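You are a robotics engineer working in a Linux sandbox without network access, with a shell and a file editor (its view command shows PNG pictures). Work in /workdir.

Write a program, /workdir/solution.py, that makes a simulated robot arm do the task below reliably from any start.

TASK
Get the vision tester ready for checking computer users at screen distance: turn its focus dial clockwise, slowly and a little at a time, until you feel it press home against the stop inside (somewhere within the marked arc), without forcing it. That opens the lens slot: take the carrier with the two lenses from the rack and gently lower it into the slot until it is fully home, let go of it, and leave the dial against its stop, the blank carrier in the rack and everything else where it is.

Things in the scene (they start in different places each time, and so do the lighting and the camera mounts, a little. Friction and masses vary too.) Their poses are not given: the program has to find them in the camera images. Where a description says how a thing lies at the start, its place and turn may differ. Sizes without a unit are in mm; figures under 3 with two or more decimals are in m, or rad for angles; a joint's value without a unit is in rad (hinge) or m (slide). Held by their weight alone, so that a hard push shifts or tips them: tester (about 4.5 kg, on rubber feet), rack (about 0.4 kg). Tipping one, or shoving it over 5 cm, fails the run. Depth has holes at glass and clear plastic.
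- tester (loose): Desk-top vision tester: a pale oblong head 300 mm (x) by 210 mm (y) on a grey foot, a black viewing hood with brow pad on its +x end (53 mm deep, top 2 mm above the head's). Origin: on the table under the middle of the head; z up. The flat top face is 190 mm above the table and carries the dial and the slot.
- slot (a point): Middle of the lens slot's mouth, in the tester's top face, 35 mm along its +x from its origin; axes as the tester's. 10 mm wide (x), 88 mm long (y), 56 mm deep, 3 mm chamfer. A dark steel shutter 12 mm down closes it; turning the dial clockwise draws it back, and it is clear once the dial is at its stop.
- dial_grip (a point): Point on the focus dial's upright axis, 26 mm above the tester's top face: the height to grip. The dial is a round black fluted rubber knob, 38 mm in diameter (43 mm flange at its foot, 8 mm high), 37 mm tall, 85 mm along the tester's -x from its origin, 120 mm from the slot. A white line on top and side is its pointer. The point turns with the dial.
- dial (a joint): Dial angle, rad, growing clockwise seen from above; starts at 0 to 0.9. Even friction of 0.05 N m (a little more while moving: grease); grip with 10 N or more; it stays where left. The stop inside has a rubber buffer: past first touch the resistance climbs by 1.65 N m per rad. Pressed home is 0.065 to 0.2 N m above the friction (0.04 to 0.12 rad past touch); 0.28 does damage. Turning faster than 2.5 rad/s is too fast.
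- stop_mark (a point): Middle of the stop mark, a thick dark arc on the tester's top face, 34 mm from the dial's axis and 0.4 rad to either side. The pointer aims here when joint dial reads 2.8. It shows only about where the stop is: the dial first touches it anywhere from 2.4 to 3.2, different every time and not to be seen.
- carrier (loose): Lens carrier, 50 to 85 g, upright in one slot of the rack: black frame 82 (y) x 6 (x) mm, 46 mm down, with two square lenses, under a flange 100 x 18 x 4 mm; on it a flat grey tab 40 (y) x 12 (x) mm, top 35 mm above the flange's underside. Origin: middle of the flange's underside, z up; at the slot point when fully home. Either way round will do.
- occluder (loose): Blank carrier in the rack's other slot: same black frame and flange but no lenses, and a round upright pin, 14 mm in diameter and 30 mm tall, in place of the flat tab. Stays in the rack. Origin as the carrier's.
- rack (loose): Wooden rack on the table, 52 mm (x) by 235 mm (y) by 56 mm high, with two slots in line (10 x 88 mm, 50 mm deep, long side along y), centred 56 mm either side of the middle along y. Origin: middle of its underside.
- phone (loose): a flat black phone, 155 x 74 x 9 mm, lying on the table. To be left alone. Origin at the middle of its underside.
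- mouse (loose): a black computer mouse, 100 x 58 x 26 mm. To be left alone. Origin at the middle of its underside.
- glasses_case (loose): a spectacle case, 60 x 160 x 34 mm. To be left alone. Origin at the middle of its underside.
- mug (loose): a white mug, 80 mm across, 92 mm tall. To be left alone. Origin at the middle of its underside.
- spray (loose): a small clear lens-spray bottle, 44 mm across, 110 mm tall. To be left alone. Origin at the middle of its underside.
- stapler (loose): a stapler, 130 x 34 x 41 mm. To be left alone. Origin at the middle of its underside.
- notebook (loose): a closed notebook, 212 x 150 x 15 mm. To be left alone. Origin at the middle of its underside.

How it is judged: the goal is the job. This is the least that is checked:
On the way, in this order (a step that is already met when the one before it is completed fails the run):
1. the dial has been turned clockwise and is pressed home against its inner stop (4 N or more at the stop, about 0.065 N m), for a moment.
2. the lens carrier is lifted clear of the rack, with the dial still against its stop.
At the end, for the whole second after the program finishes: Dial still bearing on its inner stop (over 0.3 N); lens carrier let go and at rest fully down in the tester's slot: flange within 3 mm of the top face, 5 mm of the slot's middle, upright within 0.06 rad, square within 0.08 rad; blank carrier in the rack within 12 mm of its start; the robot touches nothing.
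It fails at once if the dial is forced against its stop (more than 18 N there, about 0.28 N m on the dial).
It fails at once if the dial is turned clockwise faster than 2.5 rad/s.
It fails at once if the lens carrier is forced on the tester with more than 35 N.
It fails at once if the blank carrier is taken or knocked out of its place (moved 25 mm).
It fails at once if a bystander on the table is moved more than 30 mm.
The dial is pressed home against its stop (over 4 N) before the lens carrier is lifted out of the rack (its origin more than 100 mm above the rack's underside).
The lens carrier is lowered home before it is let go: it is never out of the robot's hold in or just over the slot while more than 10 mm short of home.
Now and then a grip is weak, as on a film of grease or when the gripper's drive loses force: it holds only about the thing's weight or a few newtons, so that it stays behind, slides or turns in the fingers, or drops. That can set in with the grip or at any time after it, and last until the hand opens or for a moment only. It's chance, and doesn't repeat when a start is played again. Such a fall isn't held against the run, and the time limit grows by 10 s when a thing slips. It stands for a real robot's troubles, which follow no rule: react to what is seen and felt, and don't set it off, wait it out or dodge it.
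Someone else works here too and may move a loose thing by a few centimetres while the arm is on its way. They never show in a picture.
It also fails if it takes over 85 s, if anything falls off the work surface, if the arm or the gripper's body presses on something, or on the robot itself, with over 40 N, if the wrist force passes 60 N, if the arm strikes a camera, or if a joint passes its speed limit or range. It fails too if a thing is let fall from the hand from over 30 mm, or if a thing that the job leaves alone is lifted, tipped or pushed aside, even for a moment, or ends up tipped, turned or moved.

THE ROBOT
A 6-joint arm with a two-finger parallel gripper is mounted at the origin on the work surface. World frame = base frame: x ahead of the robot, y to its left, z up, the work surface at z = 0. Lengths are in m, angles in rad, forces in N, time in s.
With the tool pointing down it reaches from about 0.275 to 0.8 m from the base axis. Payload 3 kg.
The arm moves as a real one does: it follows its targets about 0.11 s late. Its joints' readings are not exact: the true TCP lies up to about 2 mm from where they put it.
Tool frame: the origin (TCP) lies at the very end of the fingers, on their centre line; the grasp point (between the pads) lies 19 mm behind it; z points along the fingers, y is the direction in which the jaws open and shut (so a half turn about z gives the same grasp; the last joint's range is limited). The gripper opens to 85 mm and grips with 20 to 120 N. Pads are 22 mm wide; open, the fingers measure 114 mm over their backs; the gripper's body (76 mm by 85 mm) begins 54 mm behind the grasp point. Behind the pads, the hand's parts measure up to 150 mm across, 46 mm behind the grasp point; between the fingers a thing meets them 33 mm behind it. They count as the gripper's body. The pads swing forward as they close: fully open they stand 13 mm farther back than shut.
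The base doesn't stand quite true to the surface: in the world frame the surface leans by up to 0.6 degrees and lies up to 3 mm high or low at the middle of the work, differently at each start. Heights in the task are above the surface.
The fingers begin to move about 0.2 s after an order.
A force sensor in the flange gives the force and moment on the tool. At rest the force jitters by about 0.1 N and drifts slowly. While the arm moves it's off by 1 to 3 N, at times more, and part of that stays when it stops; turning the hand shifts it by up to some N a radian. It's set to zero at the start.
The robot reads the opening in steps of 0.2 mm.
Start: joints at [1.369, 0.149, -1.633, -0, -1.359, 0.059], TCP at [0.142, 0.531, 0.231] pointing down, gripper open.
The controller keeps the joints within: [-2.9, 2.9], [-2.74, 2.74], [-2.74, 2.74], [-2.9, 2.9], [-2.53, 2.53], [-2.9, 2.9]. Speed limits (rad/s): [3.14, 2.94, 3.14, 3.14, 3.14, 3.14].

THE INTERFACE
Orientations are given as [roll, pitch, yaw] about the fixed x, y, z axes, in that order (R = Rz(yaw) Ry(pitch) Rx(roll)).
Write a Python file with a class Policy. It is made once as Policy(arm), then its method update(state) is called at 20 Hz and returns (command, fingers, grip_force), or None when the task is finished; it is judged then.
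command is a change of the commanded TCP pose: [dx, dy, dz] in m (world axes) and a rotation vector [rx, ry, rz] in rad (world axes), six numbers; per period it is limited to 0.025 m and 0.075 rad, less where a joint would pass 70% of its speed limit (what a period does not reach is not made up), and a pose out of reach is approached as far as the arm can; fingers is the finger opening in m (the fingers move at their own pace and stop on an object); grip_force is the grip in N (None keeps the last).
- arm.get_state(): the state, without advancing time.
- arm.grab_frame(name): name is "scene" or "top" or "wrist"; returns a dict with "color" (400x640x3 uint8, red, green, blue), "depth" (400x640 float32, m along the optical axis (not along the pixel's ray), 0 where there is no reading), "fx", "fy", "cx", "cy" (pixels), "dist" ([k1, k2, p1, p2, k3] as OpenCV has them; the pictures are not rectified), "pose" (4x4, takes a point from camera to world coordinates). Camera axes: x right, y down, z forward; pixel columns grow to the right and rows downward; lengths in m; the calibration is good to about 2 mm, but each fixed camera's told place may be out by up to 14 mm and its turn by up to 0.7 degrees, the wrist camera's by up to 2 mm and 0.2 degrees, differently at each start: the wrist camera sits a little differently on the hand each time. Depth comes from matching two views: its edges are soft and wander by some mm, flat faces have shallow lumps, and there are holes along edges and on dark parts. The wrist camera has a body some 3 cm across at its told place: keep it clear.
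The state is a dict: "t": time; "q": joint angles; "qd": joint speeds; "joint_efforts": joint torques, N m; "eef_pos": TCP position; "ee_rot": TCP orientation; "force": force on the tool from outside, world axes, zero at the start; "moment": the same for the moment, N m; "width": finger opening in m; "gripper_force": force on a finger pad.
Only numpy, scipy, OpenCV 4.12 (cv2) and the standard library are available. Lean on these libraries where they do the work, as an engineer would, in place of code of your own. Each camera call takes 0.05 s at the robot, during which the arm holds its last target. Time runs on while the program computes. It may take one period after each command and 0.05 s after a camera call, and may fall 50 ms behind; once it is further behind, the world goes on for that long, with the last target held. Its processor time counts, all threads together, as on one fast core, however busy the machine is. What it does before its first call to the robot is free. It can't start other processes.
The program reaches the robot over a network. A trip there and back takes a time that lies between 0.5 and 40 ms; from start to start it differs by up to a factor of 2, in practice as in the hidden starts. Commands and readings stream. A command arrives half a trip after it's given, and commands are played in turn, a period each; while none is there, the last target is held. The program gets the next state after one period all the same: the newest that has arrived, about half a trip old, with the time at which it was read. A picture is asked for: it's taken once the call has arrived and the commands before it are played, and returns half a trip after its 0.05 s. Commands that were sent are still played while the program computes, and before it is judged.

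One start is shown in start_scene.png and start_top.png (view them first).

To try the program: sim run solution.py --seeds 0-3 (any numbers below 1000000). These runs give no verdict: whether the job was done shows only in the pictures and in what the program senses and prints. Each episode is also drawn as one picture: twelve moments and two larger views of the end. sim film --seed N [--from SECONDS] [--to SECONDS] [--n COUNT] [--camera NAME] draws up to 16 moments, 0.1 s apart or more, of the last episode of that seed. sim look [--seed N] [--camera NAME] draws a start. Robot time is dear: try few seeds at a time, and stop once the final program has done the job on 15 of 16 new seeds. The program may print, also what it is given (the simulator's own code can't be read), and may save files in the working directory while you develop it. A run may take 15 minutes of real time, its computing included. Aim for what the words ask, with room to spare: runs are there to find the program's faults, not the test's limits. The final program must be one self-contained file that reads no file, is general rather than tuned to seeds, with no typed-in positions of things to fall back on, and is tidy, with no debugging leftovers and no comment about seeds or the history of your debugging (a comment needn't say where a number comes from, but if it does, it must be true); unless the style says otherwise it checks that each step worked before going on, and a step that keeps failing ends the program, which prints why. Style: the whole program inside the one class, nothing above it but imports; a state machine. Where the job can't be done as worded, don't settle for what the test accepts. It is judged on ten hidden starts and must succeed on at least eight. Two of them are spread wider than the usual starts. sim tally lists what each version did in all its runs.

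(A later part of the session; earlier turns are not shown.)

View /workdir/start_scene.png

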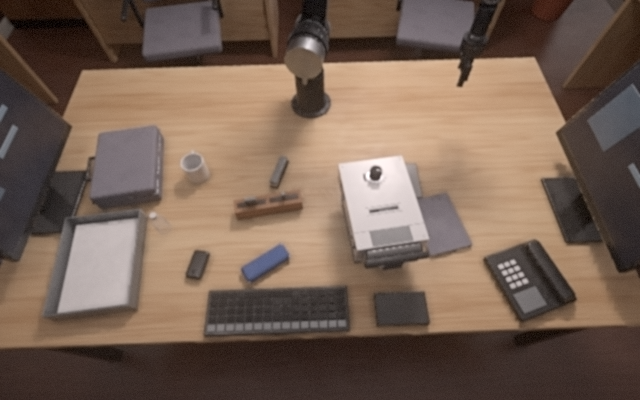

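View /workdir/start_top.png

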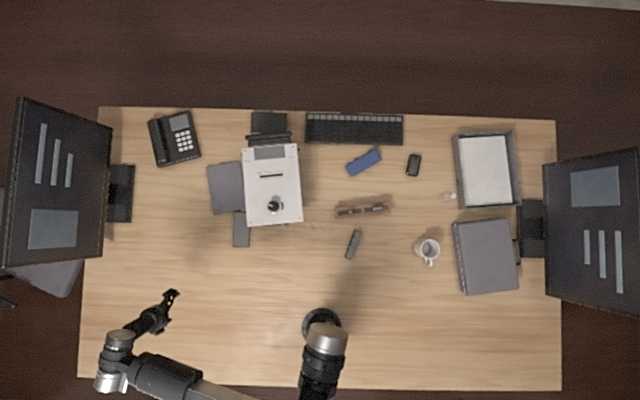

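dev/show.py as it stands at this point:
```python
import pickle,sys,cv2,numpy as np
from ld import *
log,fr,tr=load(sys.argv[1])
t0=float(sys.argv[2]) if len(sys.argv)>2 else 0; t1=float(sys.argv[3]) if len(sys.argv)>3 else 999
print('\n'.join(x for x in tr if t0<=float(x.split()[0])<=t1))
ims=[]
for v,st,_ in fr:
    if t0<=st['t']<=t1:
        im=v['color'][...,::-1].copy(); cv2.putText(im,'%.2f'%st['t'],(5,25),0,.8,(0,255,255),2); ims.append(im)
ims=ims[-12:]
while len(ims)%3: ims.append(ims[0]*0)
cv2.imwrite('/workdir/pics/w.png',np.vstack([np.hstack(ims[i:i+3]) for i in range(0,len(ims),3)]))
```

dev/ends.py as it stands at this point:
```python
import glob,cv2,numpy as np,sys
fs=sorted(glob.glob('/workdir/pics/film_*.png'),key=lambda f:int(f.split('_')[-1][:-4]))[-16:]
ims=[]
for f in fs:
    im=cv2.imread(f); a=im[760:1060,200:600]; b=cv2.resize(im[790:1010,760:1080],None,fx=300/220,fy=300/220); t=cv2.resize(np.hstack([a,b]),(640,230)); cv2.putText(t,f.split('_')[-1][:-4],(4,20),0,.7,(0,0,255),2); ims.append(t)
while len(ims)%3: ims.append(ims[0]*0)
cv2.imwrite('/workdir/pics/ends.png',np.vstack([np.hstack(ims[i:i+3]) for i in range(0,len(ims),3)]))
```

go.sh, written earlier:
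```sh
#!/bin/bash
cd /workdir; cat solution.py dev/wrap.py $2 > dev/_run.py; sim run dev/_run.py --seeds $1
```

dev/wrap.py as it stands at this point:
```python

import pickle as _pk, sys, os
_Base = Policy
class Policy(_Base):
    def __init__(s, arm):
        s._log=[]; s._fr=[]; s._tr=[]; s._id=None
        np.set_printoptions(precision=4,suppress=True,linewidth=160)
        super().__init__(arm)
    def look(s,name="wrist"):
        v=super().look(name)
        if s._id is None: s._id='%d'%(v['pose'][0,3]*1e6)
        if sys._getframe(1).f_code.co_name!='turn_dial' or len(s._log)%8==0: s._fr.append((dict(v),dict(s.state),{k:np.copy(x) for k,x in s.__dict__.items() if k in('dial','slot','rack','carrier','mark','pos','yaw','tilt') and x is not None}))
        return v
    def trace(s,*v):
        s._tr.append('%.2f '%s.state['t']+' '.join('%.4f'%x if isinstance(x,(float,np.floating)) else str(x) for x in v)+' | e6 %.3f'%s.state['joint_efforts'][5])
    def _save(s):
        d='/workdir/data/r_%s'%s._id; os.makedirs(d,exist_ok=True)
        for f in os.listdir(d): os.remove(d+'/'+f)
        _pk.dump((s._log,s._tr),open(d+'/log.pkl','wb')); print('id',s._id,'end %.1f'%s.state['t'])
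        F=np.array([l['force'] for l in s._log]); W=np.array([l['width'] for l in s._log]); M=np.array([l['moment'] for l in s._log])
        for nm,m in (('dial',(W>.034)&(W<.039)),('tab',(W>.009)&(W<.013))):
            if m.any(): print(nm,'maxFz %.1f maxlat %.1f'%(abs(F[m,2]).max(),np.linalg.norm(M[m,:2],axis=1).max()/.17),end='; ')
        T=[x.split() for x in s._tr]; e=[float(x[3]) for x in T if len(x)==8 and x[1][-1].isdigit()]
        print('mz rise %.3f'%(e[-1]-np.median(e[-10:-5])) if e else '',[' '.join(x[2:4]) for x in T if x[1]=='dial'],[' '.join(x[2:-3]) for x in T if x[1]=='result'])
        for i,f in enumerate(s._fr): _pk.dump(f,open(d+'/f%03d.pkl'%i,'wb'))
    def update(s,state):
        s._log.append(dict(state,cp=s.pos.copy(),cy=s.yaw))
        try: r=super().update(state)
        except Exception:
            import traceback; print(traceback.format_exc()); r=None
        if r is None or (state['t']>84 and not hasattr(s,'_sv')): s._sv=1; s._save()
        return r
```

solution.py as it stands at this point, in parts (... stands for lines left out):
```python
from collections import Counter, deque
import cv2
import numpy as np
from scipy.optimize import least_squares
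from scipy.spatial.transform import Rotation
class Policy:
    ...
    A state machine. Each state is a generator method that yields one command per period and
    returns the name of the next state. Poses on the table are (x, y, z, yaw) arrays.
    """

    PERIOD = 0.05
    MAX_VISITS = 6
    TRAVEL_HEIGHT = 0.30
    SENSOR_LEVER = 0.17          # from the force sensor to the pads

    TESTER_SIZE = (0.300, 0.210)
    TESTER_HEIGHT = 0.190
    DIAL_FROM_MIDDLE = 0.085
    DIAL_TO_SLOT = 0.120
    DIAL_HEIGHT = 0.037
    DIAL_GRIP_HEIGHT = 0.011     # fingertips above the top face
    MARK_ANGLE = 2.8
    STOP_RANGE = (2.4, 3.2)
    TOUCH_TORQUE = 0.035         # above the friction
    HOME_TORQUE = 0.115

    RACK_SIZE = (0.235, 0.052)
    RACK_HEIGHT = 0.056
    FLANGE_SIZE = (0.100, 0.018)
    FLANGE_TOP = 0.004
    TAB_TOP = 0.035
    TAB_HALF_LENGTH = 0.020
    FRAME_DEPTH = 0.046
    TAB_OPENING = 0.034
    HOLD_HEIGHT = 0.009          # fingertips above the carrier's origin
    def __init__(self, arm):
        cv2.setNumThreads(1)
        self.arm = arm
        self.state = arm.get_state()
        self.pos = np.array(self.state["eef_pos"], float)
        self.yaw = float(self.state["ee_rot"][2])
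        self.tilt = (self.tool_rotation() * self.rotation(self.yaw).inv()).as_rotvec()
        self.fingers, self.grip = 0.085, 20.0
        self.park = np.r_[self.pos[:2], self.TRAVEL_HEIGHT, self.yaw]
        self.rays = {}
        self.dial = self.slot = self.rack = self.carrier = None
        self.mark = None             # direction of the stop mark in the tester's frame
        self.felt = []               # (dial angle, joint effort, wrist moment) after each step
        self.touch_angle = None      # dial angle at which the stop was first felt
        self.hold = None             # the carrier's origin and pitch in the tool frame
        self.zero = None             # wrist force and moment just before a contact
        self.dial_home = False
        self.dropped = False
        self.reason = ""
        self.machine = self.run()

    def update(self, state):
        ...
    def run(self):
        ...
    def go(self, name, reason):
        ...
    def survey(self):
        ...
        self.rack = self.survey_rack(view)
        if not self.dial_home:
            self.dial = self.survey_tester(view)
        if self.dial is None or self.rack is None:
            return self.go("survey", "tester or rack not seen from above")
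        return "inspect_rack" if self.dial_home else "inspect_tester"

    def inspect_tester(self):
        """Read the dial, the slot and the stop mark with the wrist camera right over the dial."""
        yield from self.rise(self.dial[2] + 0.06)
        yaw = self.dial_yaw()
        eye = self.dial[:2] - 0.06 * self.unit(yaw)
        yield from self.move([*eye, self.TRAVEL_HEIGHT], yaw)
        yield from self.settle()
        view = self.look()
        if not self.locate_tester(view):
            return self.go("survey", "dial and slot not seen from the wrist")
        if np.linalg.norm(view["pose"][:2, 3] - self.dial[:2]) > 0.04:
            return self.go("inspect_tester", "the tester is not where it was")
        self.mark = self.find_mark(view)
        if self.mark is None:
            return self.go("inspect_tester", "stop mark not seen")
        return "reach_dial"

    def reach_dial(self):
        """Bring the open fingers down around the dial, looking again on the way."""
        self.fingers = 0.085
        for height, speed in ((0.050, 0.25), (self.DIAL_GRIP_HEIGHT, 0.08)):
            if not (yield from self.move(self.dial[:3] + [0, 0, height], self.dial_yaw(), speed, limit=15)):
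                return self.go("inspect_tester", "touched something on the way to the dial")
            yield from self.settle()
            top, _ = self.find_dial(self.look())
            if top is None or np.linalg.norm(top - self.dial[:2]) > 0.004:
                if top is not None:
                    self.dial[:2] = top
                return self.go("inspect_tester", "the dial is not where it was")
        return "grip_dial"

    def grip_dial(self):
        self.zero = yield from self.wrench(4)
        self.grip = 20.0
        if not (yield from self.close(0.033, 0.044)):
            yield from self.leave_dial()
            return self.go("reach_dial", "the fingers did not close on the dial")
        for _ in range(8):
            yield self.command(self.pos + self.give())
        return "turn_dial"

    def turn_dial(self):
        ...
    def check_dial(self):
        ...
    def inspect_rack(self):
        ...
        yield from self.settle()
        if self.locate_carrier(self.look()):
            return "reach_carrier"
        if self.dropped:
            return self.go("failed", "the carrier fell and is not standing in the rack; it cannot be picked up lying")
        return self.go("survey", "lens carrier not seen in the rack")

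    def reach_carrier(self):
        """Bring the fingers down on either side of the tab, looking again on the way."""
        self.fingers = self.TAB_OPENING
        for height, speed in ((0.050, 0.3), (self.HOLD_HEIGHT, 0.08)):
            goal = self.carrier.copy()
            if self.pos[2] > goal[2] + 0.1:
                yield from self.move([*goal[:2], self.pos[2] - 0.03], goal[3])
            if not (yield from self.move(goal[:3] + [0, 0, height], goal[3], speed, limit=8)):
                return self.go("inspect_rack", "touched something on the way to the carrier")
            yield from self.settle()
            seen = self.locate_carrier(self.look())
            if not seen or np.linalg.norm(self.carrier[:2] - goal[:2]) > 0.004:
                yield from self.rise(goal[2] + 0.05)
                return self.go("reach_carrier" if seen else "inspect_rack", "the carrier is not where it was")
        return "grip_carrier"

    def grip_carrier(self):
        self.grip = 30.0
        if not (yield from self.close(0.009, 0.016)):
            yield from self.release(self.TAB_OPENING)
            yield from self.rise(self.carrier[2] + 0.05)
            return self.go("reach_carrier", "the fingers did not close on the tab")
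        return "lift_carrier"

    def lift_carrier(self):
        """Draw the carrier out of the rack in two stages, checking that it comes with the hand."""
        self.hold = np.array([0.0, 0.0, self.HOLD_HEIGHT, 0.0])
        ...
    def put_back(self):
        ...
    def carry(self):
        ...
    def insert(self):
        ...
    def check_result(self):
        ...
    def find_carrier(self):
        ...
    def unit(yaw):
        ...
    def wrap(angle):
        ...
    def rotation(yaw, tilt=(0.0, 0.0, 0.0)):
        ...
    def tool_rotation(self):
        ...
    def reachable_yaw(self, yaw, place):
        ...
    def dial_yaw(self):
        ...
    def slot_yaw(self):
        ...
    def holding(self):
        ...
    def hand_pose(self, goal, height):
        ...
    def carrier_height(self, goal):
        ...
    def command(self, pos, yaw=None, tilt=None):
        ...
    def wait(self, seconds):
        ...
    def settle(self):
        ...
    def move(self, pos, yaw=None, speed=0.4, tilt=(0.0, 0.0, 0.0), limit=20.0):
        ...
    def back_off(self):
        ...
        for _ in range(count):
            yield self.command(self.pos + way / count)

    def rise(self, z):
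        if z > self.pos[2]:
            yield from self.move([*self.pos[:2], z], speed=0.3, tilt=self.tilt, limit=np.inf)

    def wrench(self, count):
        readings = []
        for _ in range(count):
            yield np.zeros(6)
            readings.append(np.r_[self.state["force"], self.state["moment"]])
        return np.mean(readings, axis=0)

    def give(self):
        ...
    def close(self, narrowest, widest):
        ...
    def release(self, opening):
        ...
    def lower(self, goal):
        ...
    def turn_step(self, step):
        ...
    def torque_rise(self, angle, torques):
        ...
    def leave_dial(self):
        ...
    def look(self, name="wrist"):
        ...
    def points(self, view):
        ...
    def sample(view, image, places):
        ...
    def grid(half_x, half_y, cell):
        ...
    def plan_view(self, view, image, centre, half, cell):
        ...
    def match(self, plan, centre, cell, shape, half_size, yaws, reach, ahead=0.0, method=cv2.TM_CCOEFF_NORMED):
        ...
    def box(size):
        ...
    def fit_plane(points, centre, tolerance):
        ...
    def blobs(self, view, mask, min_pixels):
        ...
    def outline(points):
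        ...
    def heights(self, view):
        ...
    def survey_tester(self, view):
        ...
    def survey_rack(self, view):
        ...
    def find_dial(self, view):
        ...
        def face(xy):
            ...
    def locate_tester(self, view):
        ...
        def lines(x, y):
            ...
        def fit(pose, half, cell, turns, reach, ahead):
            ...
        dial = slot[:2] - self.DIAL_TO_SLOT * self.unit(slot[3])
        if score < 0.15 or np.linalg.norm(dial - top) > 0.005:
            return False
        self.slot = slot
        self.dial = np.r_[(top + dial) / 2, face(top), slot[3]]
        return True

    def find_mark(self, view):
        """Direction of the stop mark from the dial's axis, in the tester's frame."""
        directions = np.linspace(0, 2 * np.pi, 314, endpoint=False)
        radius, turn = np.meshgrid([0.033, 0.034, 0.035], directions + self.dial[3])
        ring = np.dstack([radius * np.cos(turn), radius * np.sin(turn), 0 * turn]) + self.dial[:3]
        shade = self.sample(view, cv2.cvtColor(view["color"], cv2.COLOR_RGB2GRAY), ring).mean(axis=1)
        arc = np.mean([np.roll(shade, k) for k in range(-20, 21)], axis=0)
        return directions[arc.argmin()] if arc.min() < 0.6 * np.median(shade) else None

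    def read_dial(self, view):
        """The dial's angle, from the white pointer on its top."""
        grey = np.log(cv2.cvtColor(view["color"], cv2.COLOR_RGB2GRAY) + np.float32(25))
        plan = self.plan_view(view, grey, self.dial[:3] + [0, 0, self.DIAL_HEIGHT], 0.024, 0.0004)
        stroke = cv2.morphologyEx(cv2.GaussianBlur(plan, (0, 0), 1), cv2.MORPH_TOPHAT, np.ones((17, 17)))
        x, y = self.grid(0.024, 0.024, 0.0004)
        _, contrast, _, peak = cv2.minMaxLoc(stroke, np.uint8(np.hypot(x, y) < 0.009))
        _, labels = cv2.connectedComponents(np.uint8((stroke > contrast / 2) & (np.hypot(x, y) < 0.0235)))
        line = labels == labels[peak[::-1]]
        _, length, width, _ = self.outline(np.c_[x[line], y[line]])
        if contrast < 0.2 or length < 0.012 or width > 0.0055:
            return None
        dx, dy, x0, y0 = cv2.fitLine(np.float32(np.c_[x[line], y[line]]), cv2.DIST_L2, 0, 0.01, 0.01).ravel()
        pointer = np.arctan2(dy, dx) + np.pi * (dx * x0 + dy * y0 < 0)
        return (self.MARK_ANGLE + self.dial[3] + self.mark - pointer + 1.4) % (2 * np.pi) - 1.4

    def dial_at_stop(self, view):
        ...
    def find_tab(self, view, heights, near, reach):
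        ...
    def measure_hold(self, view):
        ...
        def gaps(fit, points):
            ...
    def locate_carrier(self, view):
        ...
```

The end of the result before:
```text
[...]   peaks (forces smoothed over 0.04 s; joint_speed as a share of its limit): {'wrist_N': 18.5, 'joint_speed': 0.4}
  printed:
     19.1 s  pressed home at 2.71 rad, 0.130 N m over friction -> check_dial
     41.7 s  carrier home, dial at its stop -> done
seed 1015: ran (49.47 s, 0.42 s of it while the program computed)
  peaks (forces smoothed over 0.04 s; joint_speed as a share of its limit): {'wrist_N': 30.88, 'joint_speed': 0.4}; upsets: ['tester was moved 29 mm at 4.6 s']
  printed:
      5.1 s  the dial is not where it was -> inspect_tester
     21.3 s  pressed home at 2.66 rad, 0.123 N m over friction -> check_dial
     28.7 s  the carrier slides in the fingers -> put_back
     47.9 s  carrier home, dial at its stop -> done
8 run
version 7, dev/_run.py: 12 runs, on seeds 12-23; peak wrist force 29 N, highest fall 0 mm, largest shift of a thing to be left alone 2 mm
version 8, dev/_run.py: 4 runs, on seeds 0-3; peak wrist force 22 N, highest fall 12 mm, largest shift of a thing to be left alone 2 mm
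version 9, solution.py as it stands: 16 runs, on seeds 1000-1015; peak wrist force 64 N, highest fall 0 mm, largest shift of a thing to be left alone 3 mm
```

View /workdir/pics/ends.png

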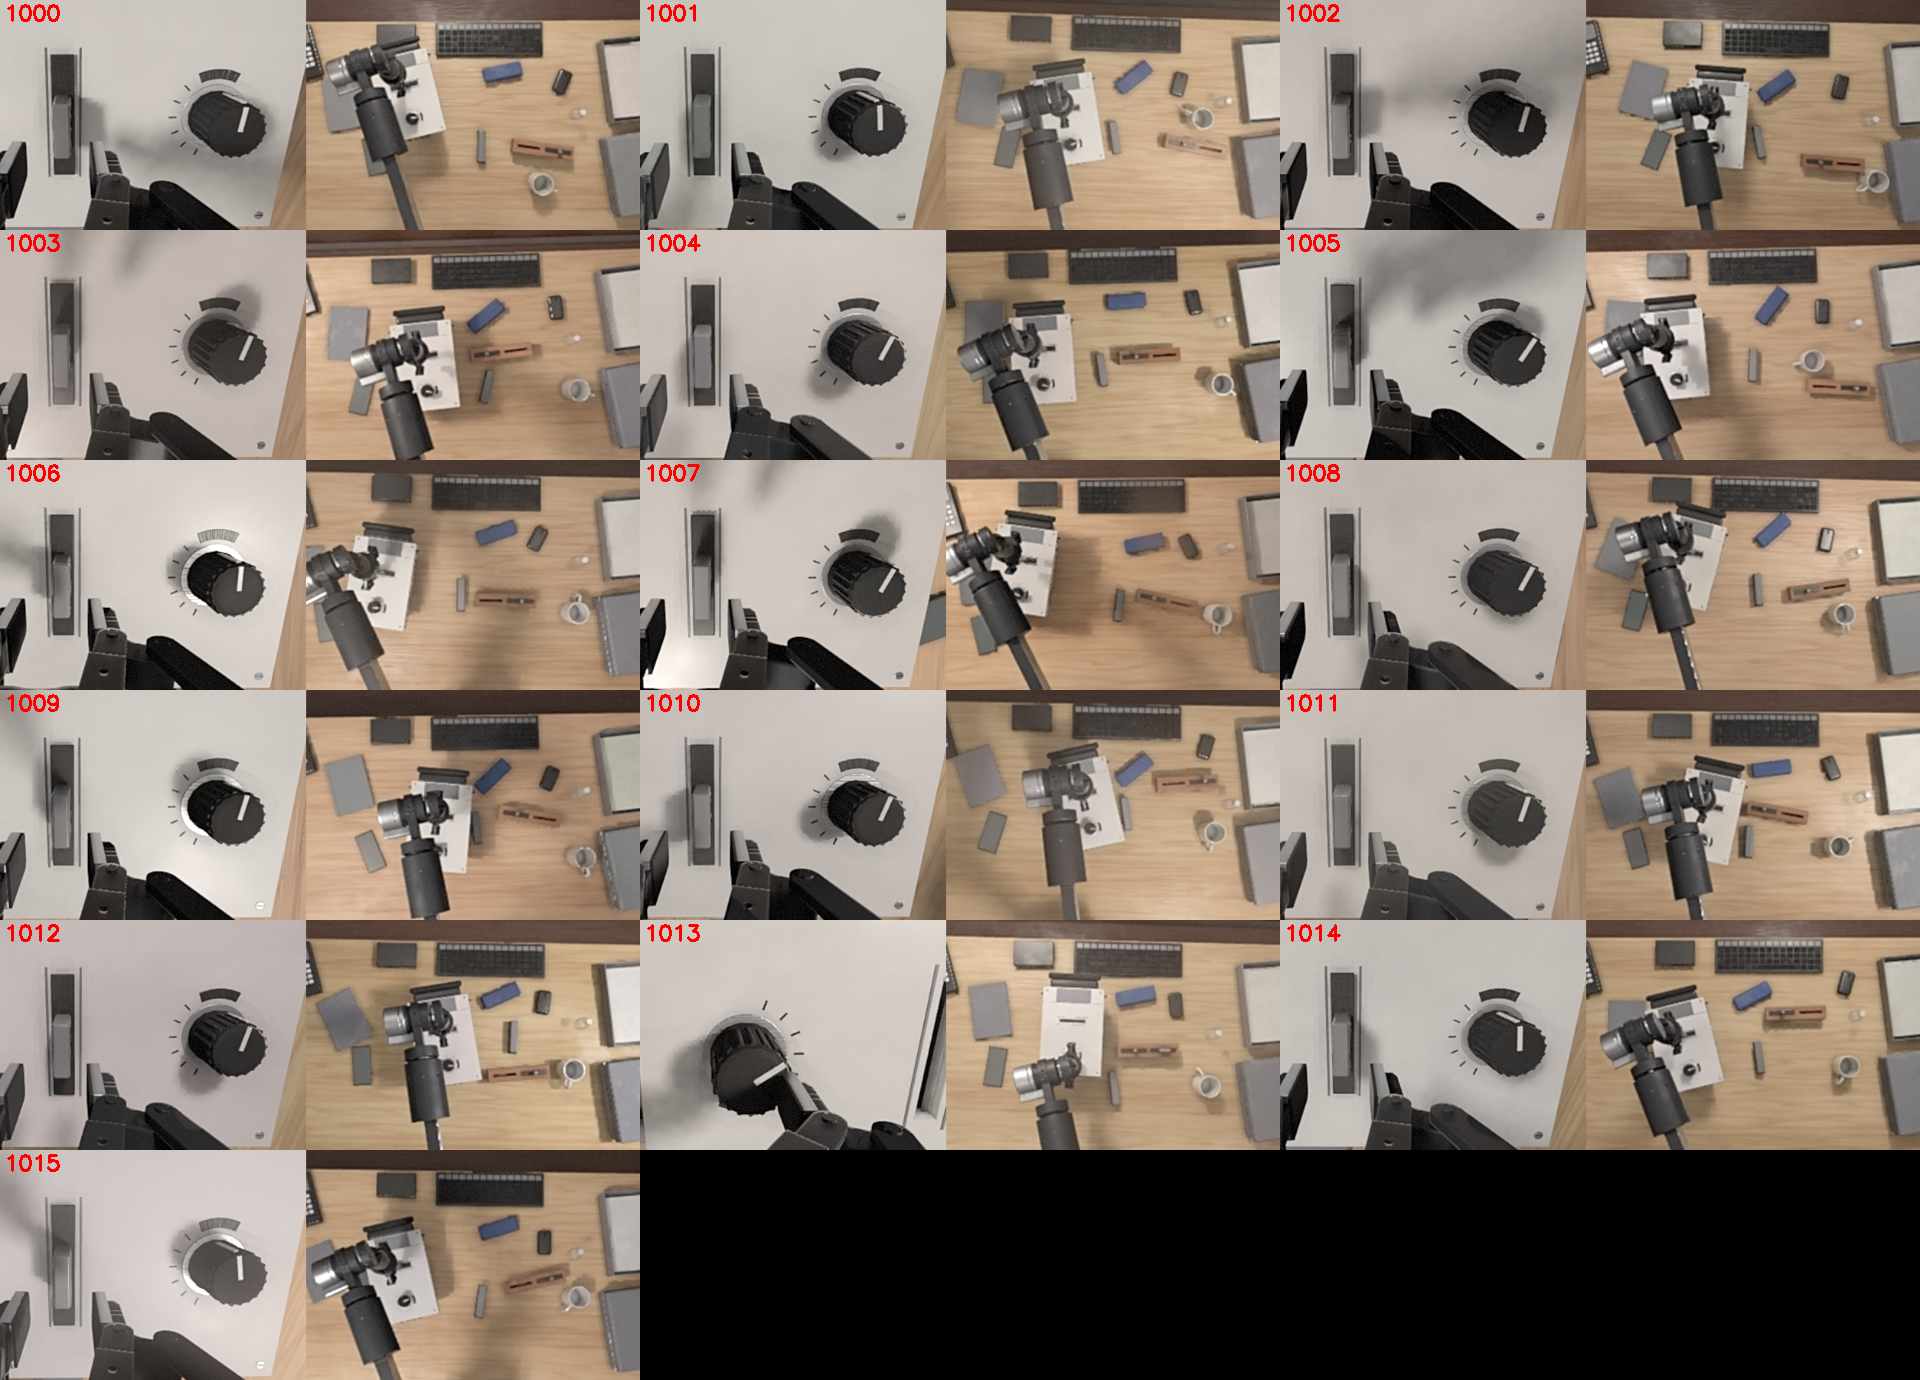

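```bash
cd /workdir; sim film --seed 1013 --from 4.4 --to 5.15 --n 8 --camera wrist; grep -h mark <(for d in data/r_*; do python3 dev/show.py ${d#data/r_} 0 8; done) | awk '{print $3}' | sort | uniq -c; ls -t pics | head -3
```

```text
picture: /workdir/pics/part_0_1013.png
      9 4.7024
      7 4.7224
      1 4.7424
w.png
part_0_1013.png
ends.png
```

View /workdir/pics/part_0_1013.png

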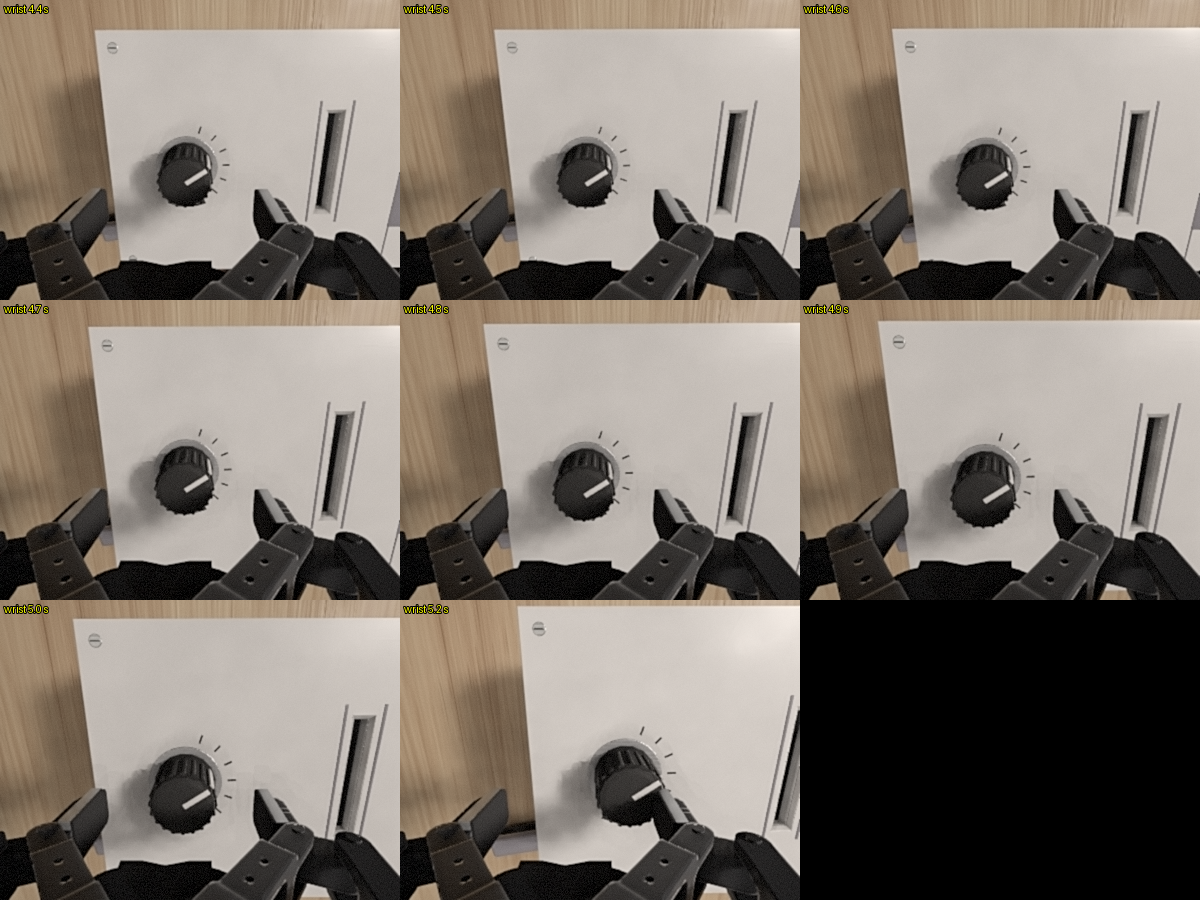

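```bash
cd /workdir; python3 - <<'E'
s=open('solution.py').read()
def sub(a,b):
    global s
    assert s.count(a)==1,(a,s.count(a)); s=s.replace(a,b)
def rep(a,b,new):
    global s
    i=s.index(a); j=s.index(b,i); s=s[:i]+new+s[j:]
sub("    MARK_ANGLE = 2.8\n","    MARK_DIRECTION = -np.pi / 2  # of the stop mark from the dial's axis, in the tester's frame\n    MARK_ANGLE = 2.8\n")
sub("        self.mark = None             # direction of the stop mark in the tester's frame\n","")
sub("self.dial[3] + self.mark - pointer","self.dial[3] + self.MARK_DIRECTION - pointer")
rep("    def find_mark","    def read_dial","")
rep("    def inspect_tester","    def grip_dial",'''    def inspect_tester(self):
        """Place the dial and the slot with the wrist camera over the dial."""
        yield from self.rise(self.dial[2] + 0.06)
        yaw = self.dial_yaw()
        eye = self.dial[:2] - 0.04 * self.unit(yaw)
        yield from self.move([*eye, self.TRAVEL_HEIGHT], yaw)
        yield from self.settle()
        if not self.locate_tester(self.look()):
            return self.go("survey", "dial and slot not seen from the wrist")
        return "reach_dial"

    def reach_dial(self):
        """Bring the open fingers down around the dial."""
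        def in_place(view):
            top, _ = self.find_dial(view)
            return top is not None and np.linalg.norm(top - self.dial[:2]) < 0.004

        self.fingers = 0.085
        z = self.dial[2]
        if not (yield from self.move([*self.dial[:2], z + 0.039], self.dial_yaw(), 0.25, limit=15)):
            return self.go("inspect_tester", "touched something on the way to the dial")
        yield from self.settle()
        if not (yield from self.straddle(z + 0.019, z + self.DIAL_GRIP_HEIGHT, in_place)):
            return self.go("inspect_tester", "the dial is not where it was")
        return "grip_dial"

''')
rep("    def reach_carrier","    def grip_carrier",'''    def reach_carrier(self):
        """Bring the fingers down on either side of the tab."""
        def in_place(view):
            return self.find_tab(view, self.points(view)[..., 2] - goal[2], goal, 0.006) is not None

        self.fingers = self.TAB_OPENING
        goal = self.carrier.copy()
        if self.pos[2] > goal[2] + 0.1:
            yield from self.move([*goal[:2], self.pos[2] - 0.03], goal[3])
        if not (yield from self.move(goal[:3] + [0, 0, 0.047], goal[3], 0.3, limit=12)):
            return self.go("inspect_rack", "touched something on the way to the carrier")
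        yield from self.settle()
        if not self.locate_carrier(self.look()):
            return self.go("inspect_rack", "the carrier is not seen under the hand")
        if np.linalg.norm(self.carrier[:2] - goal[:2]) > 0.003:
            return self.go("reach_carrier", "the carrier is not where it was")
        if not (yield from self.straddle(goal[2] + 0.027, goal[2] + self.HOLD_HEIGHT, in_place)):
            yield from self.rise(goal[2] + 0.05)
            return self.go("reach_carrier", "the carrier is not where it was")
        return "grip_carrier"

''')
sub("    def wrench(self",'''    def straddle(self, past_top, end, in_place):
        """Lower the open fingers around a thing; False if it is touched or no longer in place.

        It may be shifted at any moment, so the hand creeps, looking and feeling, until the
        fingertips are past its top."""
        force = np.array(self.state["force"])
        for period in range(round((self.pos[2] - past_top) / self.CREEP_STEP)):
            if np.linalg.norm(self.state["force"] - force) > 5.0:
                yield from self.back_off()
                return False
            if period % 4 == 0 and not in_place(self.look()):
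                return False
            yield self.command(self.pos - [0, 0, self.CREEP_STEP])
        if not in_place(self.look()) or not (yield from self.move([*self.pos[:2], end], speed=0.04, limit=7)):
            return False
        yield from self.settle()
        return in_place(self.look())

    def wrench(self''')
sub("    SENSOR_LEVER =","    CREEP_STEP = 0.0006          # per period, where the fingertips might land on something\n    SENSOR_LEVER =")
open('solution.py','w').write(s)
E
rm -f pics/film_*; sim run solution.py --seeds 1004,1009,1011,1013 | grep -v drawn
```

```text
seed 1004: ran (53.23 s, 0.51 s of it while the program computed)
  peaks (forces smoothed over 0.04 s; joint_speed as a share of its limit): {'wrist_N': 23.51, 'joint_speed': 0.35}; upsets: ['tester was moved 32 mm at 4.6 s']
  printed:
      4.8 s  the dial is not where it was -> inspect_tester
     27.3 s  pressed home at 3.23 rad, 0.131 N m over friction -> check_dial
     51.7 s  carrier home, dial at its stop -> done
seed 1009: ran (51.98 s, 0.5 s of it while the program computed)
  peaks (forces smoothed over 0.04 s; joint_speed as a share of its limit): {'wrist_N': 22.09, 'joint_speed': 0.34}; upsets: ['tester was moved 32 mm at 4.1 s']
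  printed:
      4.3 s  the dial is not where it was -> inspect_tester
     25.8 s  pressed home at 3.02 rad, 0.129 N m over friction -> check_dial
     50.4 s  carrier home, dial at its stop -> done
seed 1011: ran (53.7 s, 0.53 s of it while the program computed)
  peaks (forces smoothed over 0.04 s; joint_speed as a share of its limit): {'wrist_N': 15.05, 'joint_speed': 0.29}; upsets: ['tester was moved 32 mm at 6.7 s']
  printed:
      6.8 s  the dial is not where it was -> inspect_tester
     28.9 s  pressed home at 3.05 rad, 0.129 N m over friction -> check_dial
     52.1 s  carrier home, dial at its stop -> done
seed 1013: stopped at 7.05 s: the force at the wrist passed 60 N (7.05 s, 0.17 s of it while the program computed)
  peaks (forces smoothed over 0.04 s; joint_speed as a share of its limit): {'wrist_N': 60.89, 'joint_speed': 0.34}; upsets: ['tester was moved 30 mm at 7.0 s']
4 run
```

```bash
cd /workdir; cat > dev/pr.py <<'E'

_W = Policy
class Policy(_W):
    def update(s,state):
        if state['t']>5.9 and s.dial is not None: print('%.2f cmd %.1f is %.1f'%(state['t'],1e3*(s.pos[2]-s.dial[2]),1e3*(state['eef_pos'][2]-s.dial[2])),state['force'].round(1),round(state['width'],4),flush=True)
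        if state['t']>8: return None
        return super().update(state)
E
dev/go.sh 1013 dev/pr.py;  sim film --seed 1013 --from 6.6 --to 7.1 --n 6 --camera wrist
```

```text
seed 1013: stopped at 7.01 s: the force at the wrist passed 60 N (7.01 s, 0.14 s of it while the program computed)
  peaks (forces smoothed over 0.04 s; joint_speed as a share of its limit): {'wrist_N': 62.36, 'joint_speed': 0.34}; upsets: ['tester was moved 30 mm at 6.9 s']
  printed:
    6.01 cmd 24.0 is 25.3 [ 0.5 -1.4  0.2] 0.085
    6.06 cmd 23.4 is 25.0 [-0.2 -1.1  1.1] 0.085
    6.11 cmd 22.8 is 24.6 [-0.8 -1.   0.4] 0.085
    6.16 cmd 22.2 is 24.1 [-1.1 -1.1  0.2] 0.085
    6.28 cmd 21.6 is 22.9 [-0.8 -0.5 -0.2] 0.085
    6.33 cmd 21.0 is 22.6 [-0.7 -0.7 -0.1] 0.085
    6.38 cmd 20.4 is 22.2 [-0.5 -0.5 -0. ] 0.085
    6.43 cmd 19.8 is 21.8 [-0.1 -0.6  0.1] 0.085
    6.55 cmd 19.2 is 20.5 [-0.5 -1.3  0.1] 0.085
    6.67 cmd 18.8 is 19.9 [-0.1 -0.6  0.1] 0.085
    6.72 cmd 17.7 is 19.7 [ 0.  -1.2  0.3] 0.085
    6.77 cmd 16.0 is 19.3 [-0.  -0.7  0. ] 0.085
    6.82 cmd 14.2 is 18.5 [-0.3 -1.4 -0.1] 0.085
    6.87 cmd 12.5 is 17.2 [-0.1  0.1 -0.5] 0.085
    6.92 cmd 11.4 is 15.6 [ 3.3 -2.5 18.5] 0.085
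    6.97 cmd 15.6 is 15.9 [-12.5  -4.6  59.8] 0.085
      7.0 s  the dial is not where it was -> inspect_tester
seed 1013 drawn, picture: /workdir/pics/film_62_1013.png
1 run
picture: /workdir/pics/part_1_1013.png
```

View /workdir/pics/part_1_1013.png

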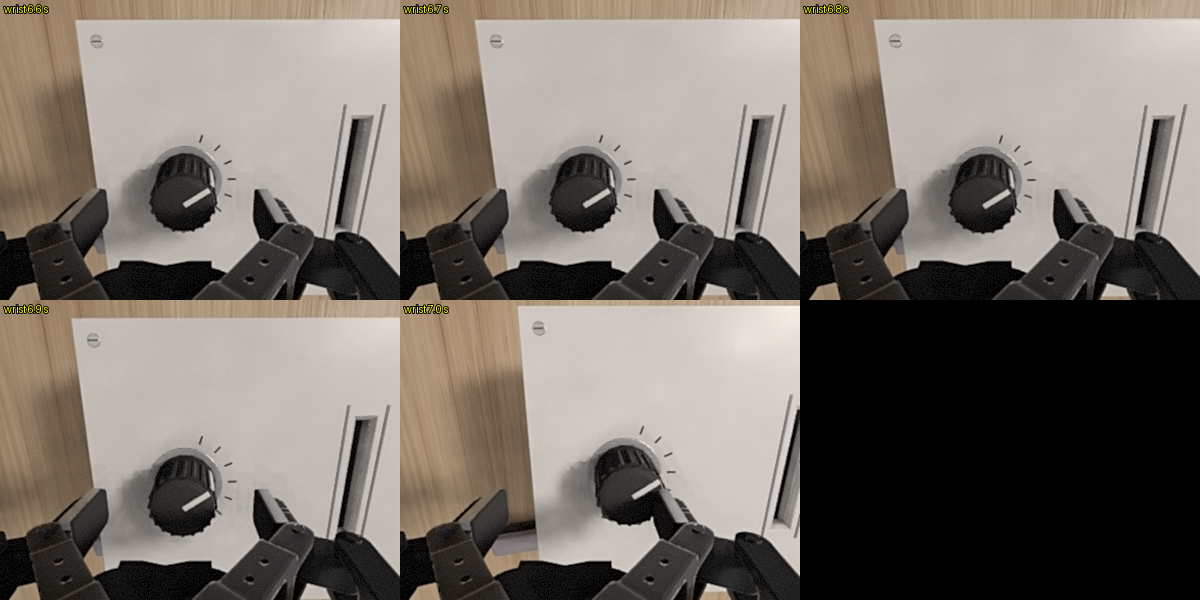

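```bash
cd /workdir; python3 - <<'E'
s=open('solution.py').read()
def sub(a,b):
    global s
    assert s.count(a)==1,(a,s.count(a)); s=s.replace(a,b)
def rep(a,b,new):
    global s
    i=s.index(a); j=s.index(b,i); s=s[:i]+new+s[j:]
sub("DIAL_GRIP_HEIGHT = 0.011     # fingertips above the top face","DIAL_GRIP_HEIGHT = 0.020     # TCP above the top face: the open fingers barely reach past the knob's top")
sub("self.straddle(z + 0.019, z + self.DIAL_GRIP_HEIGHT, in_place)","self.straddle(z + self.DIAL_GRIP_HEIGHT, in_place)")
sub("self.straddle(goal[2] + 0.027, goal[2] + self.HOLD_HEIGHT, in_place)","self.straddle(goal[2] + self.HOLD_HEIGHT, in_place)")
rep("    def straddle","    def wrench",'''    def straddle(self, z, in_place):
        """Lower the open fingers around a thing; False if it is touched or no longer in place.

        It may be shifted at any moment, so the hand creeps, looking and feeling as it goes."""
        force = np.array(self.state["force"])
        for period in range(round((self.pos[2] - z) / self.CREEP_STEP)):
            if np.linalg.norm(self.state["force"] - force) > 5.0:
                yield self.command(self.pos + [0, 0, 0.008])
                return False
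            if period % 5 == 0 and not in_place(self.look()):
                return False
            yield self.command(self.pos - [0, 0, self.CREEP_STEP])
        yield from self.settle()
        return in_place(self.look())

''')
open('solution.py','w').write(s)
s=open('dev/wrap.py').read()
s=s.replace("    def trace(s,*v):","""    def torque_rise(s,a,t):
        r=super().torque_rise(a,t); s.trace(s.yaw+a,a,t[1],r); return r
    def dial_at_stop(s,v):
        s.trace('dial',s.read_dial(v),s.touch_angle); return super().dial_at_stop(v)
    def trace(s,*v):""")
open('dev/wrap.py','w').write(s)
E
dev/go.sh 1004,1011,1013,5 | grep -v drawn
```

```text
seed 1004: ran (52.61 s, 0.37 s of it while the program computed)
  peaks (forces smoothed over 0.04 s; joint_speed as a share of its limit): {'wrist_N': 21.32, 'joint_speed': 0.35}; upsets: ['tester was moved 32 mm at 4.6 s']
  printed:
      4.5 s  the dial is not where it was -> inspect_tester
     26.0 s  pressed home at 3.21 rad, 0.120 N m over friction -> check_dial
     51.1 s  carrier home, dial at its stop -> done
    id 445747 end 51.3
    dial maxFz 20.3 maxlat 14.0; tab maxFz 10.0 maxlat 2.9; mz rise 0.108 ['3.1345 3.0999', '3.1364 3.0999'] []
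seed 1011: ran (49.18 s, 0.32 s of it while the program computed)
  peaks (forces smoothed over 0.04 s; joint_speed as a share of its limit): {'wrist_N': 18.98, 'joint_speed': 0.29}
  printed:
     23.3 s  pressed home at 3.04 rad, 0.130 N m over friction -> check_dial
     47.7 s  carrier home, dial at its stop -> done
    id 441273 end 47.9
    dial maxFz 18.3 maxlat 12.2; tab maxFz 9.5 maxlat 2.2; mz rise 0.130 ['2.9664 2.8991', '2.9642 2.8991'] []
seed 1013: ran (45.56 s, 0.38 s of it while the program computed)
  peaks (forces smoothed over 0.04 s; joint_speed as a share of its limit): {'wrist_N': 18.29, 'joint_speed': 0.34}
  printed:
     19.6 s  pressed home at 2.72 rad, 0.127 N m over friction -> check_dial
     44.0 s  carrier home, dial at its stop -> done
    id 478259 end 44.2
    dial maxFz 18.1 maxlat 16.1; tab maxFz 6.7 maxlat 1.3; mz rise 0.151 ['2.6575 2.6274', '2.6530 2.6274'] []
seed 5: ran (50.93 s, 0.42 s of it while the program computed)
  peaks (forces smoothed over 0.04 s; joint_speed as a share of its limit): {'wrist_N': 19.97, 'joint_speed': 0.3}
  printed:
     23.3 s  pressed home at 2.86 rad, 0.143 N m over friction -> check_dial
     49.3 s  carrier home, dial at its stop -> done
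    id 446986 end 49.6
    dial maxFz 18.9 maxlat 15.4; tab maxFz 7.2 maxlat 3.1; mz rise 0.100 ['2.7753 2.7346', '2.7714 2.7346'] []
4 run
```

```bash
cd /workdir; rm -f pics/film_*; sim run solution.py --seeds 2000-2007 | grep -v drawn; sim run solution.py --seeds 2008-2015 | grep -v drawn; sim tally | tail -2; python3 dev/ends.py
```

View /workdir/pics/ends.png

```text
seed 2000: ran (49.79 s, 0.62 s of it while the program computed)
  peaks (forces smoothed over 0.04 s; joint_speed as a share of its limit): {'wrist_N': 22.69, 'joint_speed': 0.32}; upsets: ['tester was moved 18 mm at 3.6 s']
  printed:
      4.2 s  the dial is not where it was -> inspect_tester
     22.4 s  pressed home at 2.77 rad, 0.131 N m over friction -> check_dial
     48.2 s  carrier home, dial at its stop -> done
seed 2001: ran (47.52 s, 0.49 s of it while the program computed)
  peaks (forces smoothed over 0.04 s; joint_speed as a share of its limit): {'wrist_N': 23.27, 'joint_speed': 0.38}
  printed:
     21.9 s  pressed home at 2.83 rad, 0.127 N m over friction -> check_dial
     46.0 s  carrier home, dial at its stop -> done
seed 2002: ran (45.58 s, 0.38 s of it while the program computed)
  peaks (forces smoothed over 0.04 s; joint_speed as a share of its limit): {'wrist_N': 15.4, 'joint_speed': 0.29}
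  printed:
     19.3 s  pressed home at 2.67 rad, 0.124 N m over friction -> check_dial
     44.0 s  carrier home, dial at its stop -> done
seed 2003: ran (45.11 s, 0.38 s of it while the program computed)
  peaks (forces smoothed over 0.04 s; joint_speed as a share of its limit): {'wrist_N': 26.37, 'joint_speed': 0.39}
  printed:
     18.7 s  pressed home at 2.66 rad, 0.132 N m over friction -> check_dial
     43.5 s  carrier home, dial at its stop -> done
seed 2004: ran (49.58 s, 0.32 s of it while the program computed)
  peaks (forces smoothed over 0.04 s; joint_speed as a share of its limit): {'wrist_N': 26.13, 'joint_speed': 0.36}; upsets: ['tester was moved 35 mm at 3.7 s']
  printed:
      4.1 s  the dial is not where it was -> inspect_tester
     21.5 s  pressed home at 2.58 rad, 0.125 N m over friction -> check_dial
     48.1 s  carrier home, dial at its stop -> done
seed 2005: ran (48.47 s, 0.18 s of it while the program computed)
  peaks (forces smoothed over 0.04 s; joint_speed as a share of its limit): {'wrist_N': 26.57, 'joint_speed': 0.37}
  printed:
     22.5 s  pressed home at 3.06 rad, 0.133 N m over friction -> check_dial
     47.0 s  carrier home, dial at its stop -> done
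seed 2006: ran (54.95 s, 0.32 s of it while the program computed)
  peaks (forces smoothed over 0.04 s; joint_speed as a share of its limit): {'wrist_N': 18.12, 'joint_speed': 0.32}; upsets: ['tester was moved 24 mm at 3.9 s']
  printed:
      4.2 s  the dial is not where it was -> inspect_tester
     28.1 s  pressed home at 3.30 rad, 0.131 N m over friction -> check_dial
     53.4 s  carrier home, dial at its stop -> done
seed 2007: ran (62.48 s, 0.56 s of it while the program computed)
  peaks (forces smoothed over 0.04 s; joint_speed as a share of its limit): {'wrist_N': 28.45, 'joint_speed': 0.34}; upsets: ['tester was moved 34 mm at 3.8 s']
  printed:
      4.1 s  the dial is not where it was -> inspect_tester
     26.5 s  pressed home at 3.03 rad, 0.134 N m over friction -> check_dial
     37.8 s  the carrier slides in the fingers -> put_back
     60.9 s  carrier home, dial at its stop -> done
8 run
seed 2008: ran (49.37 s, 0.25 s of it while the program computed)
  peaks (forces smoothed over 0.04 s; joint_speed as a share of its limit): {'wrist_N': 21.69, 'joint_speed': 0.37}
  printed:
     22.5 s  pressed home at 3.08 rad, 0.126 N m over friction -> check_dial
     47.8 s  carrier home, dial at its stop -> done
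seed 2009: ran (49.51 s, 0.17 s of it while the program computed)
  peaks (forces smoothed over 0.04 s; joint_speed as a share of its limit): {'wrist_N': 20.25, 'joint_speed': 0.34}; upsets: ['tester was moved 31 mm at 3.9 s']
  printed:
      4.2 s  the dial is not where it was -> inspect_tester
     22.7 s  pressed home at 2.70 rad, 0.132 N m over friction -> check_dial
     48.0 s  carrier home, dial at its stop -> done
seed 2010: ran (48.28 s, 0.2 s of it while the program computed)
  peaks (forces smoothed over 0.04 s; joint_speed as a share of its limit): {'wrist_N': 26.64, 'joint_speed': 0.29}
  printed:
     21.2 s  pressed home at 2.93 rad, 0.122 N m over friction -> check_dial
     46.8 s  carrier home, dial at its stop -> done
seed 2011: ran (46.98 s, 0.18 s of it while the program computed)
  peaks (forces smoothed over 0.04 s; joint_speed as a share of its limit): {'wrist_N': 18.84, 'joint_speed': 0.31}
  printed:
     20.7 s  pressed home at 2.83 rad, 0.117 N m over friction -> check_dial
     45.4 s  carrier home, dial at its stop -> done
seed 2012: ran (50.97 s, 0.18 s of it while the program computed)
  peaks (forces smoothed over 0.04 s; joint_speed as a share of its limit): {'wrist_N': 20.34, 'joint_speed': 0.32}
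  printed:
     23.6 s  pressed home at 3.19 rad, 0.124 N m over friction -> check_dial
     49.5 s  carrier home, dial at its stop -> done
seed 2013: ran (50.74 s, 0.25 s of it while the program computed)
  peaks (forces smoothed over 0.04 s; joint_speed as a share of its limit): {'wrist_N': 21.47, 'joint_speed': 0.38}; upsets: ['tester was moved 24 mm at 3.8 s']
  printed:
      4.1 s  the dial is not where it was -> inspect_tester
     23.3 s  pressed home at 2.97 rad, 0.146 N m over friction -> check_dial
     49.2 s  carrier home, dial at its stop -> done
seed 2014: ran (54.74 s, 0.31 s of it while the program computed)
  peaks (forces smoothed over 0.04 s; joint_speed as a share of its limit): {'wrist_N': 20.38, 'joint_speed': 0.34}; upsets: ['tester was moved 28 mm at 3.7 s']
  printed:
      4.0 s  the dial is not where it was -> inspect_tester
     27.5 s  pressed home at 3.32 rad, 0.119 N m over friction -> check_dial
     53.2 s  carrier home, dial at its stop -> done
seed 2015: ran (49.57 s, 0.16 s of it while the program computed)
  peaks (forces smoothed over 0.04 s; joint_speed as a share of its limit): {'wrist_N': 24.85, 'joint_speed': 0.38}; upsets: ['tester was moved 31 mm at 4.6 s']
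  printed:
      4.6 s  the dial is not where it was -> inspect_tester
     23.4 s  pressed home at 2.67 rad, 0.129 N m over friction -> check_dial
     48.0 s  carrier home, dial at its stop -> done
8 run
version 12, dev/_run.py: 4 runs, on seeds 5,1004,1011,1013; peak wrist force 21 N, highest fall 0 mm, largest shift of a thing to be left alone 1 mm
version 13, solution.py as it stands: 16 runs, on seeds 2000-2015; peak wrist force 28 N, highest fall 0 mm, largest shift of a thing to be left alone 1 mm
```

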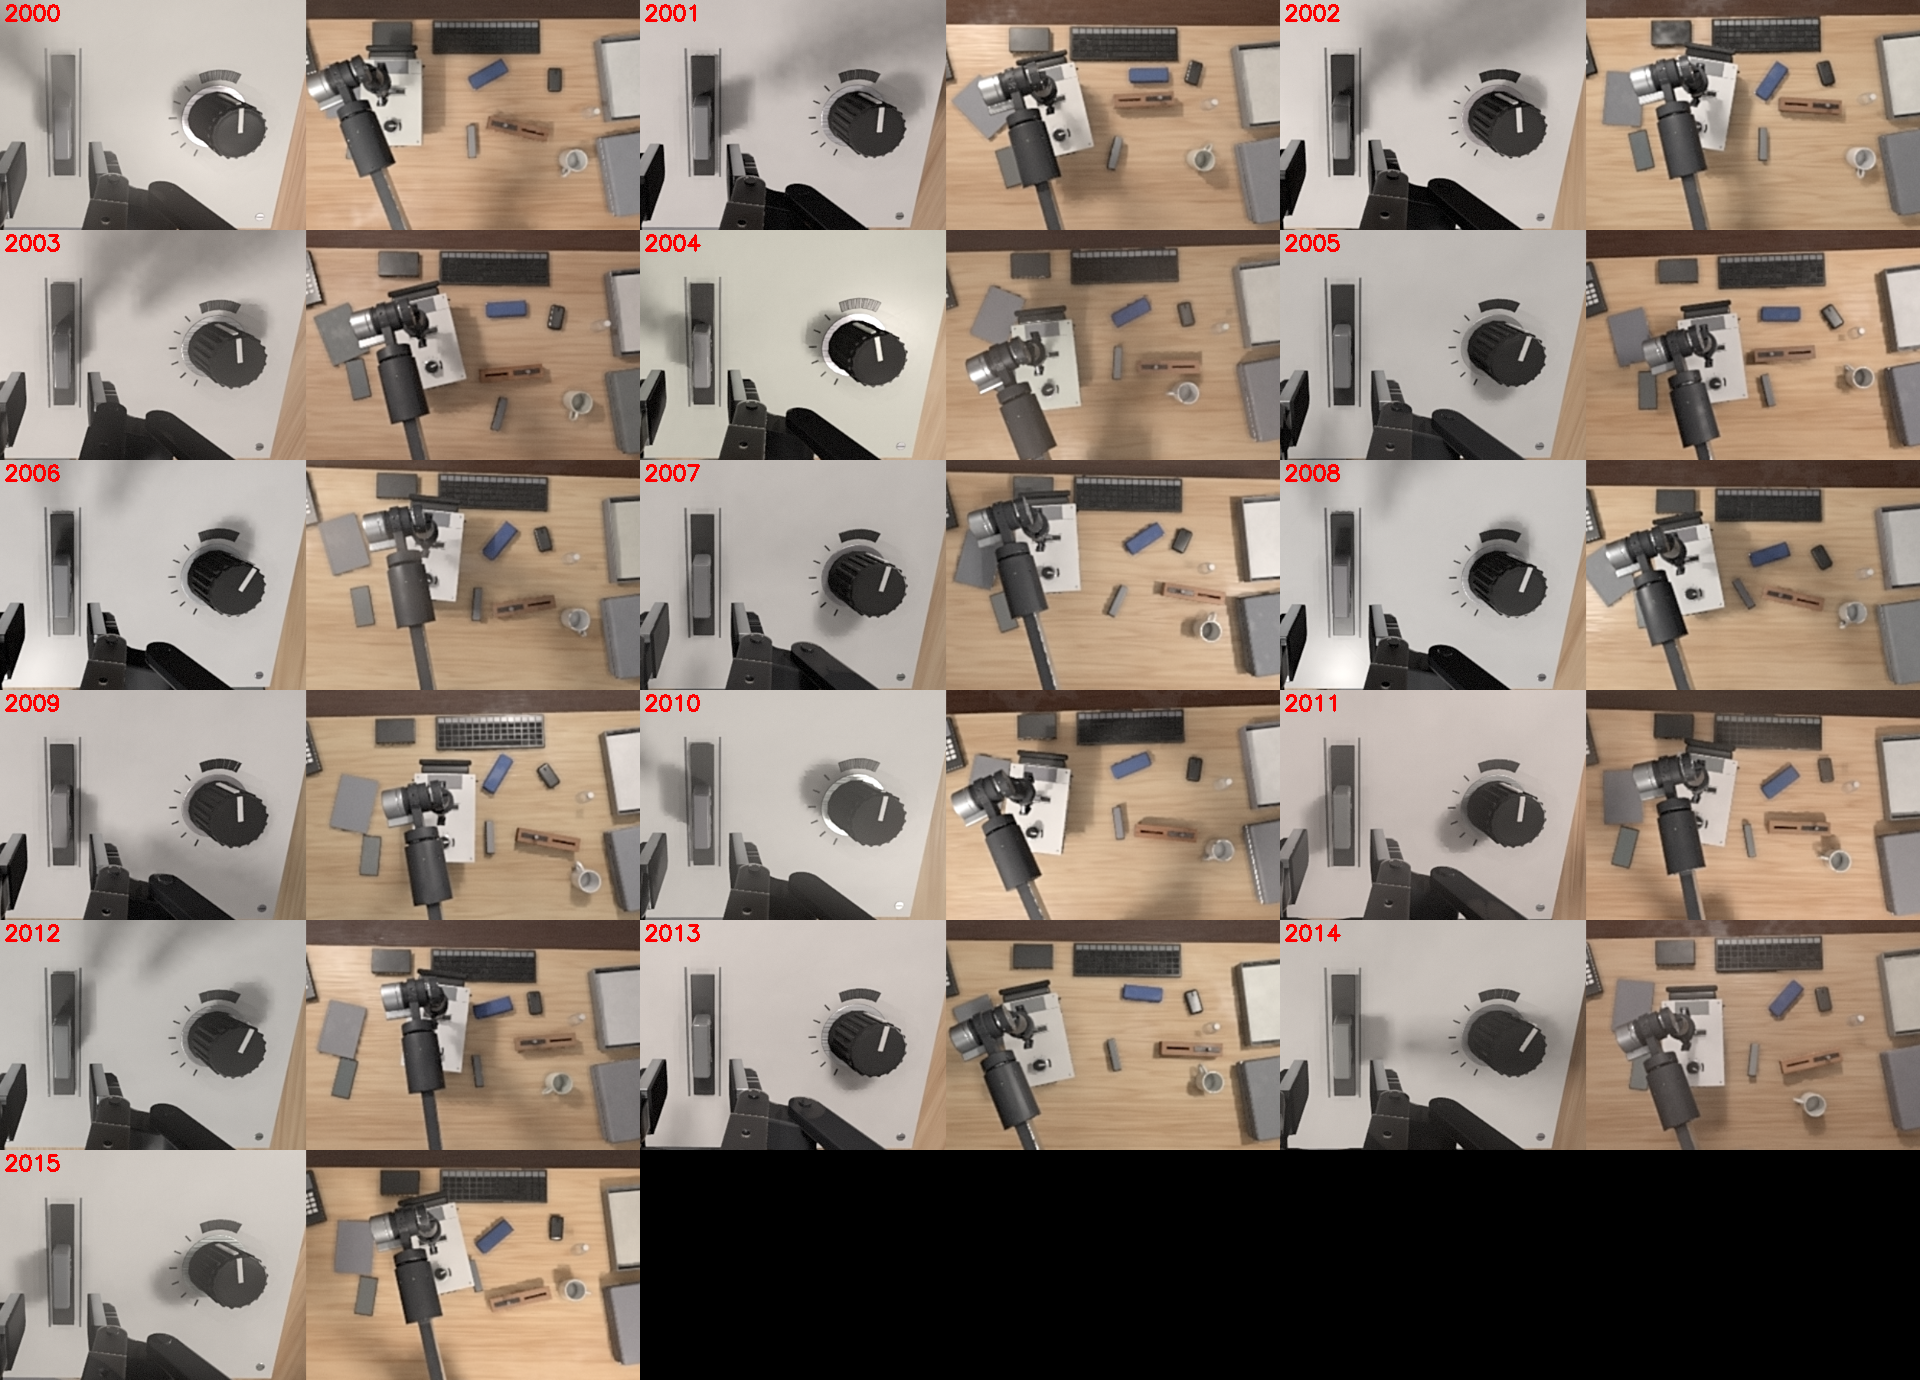

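```bash
cd /workdir; grep -n -i -E "trace|seed|pickle|open\(|debug" solution.py; python3 - <<'E'
import ast,re
s=open('solution.py').read(); t=ast.parse(s)
print([type(n).__name__ for n in t.body])
names=[n.name for n in t.body[-1].body if isinstance(n,ast.FunctionDef)]+[n.targets[0].id for n in t.body[-1].body if isinstance(n,ast.Assign)]
print('unused:',[n for n in names if len(re.findall(r'\b'+n+r'\b',s))<2], 'lines',s.count('\n'))
E
rm -rf data __pycache__
```

```text
['ImportFrom', 'Import', 'Import', 'ImportFrom', 'ImportFrom', 'ClassDef']
unused: ['__init__', 'update'] lines 763
```

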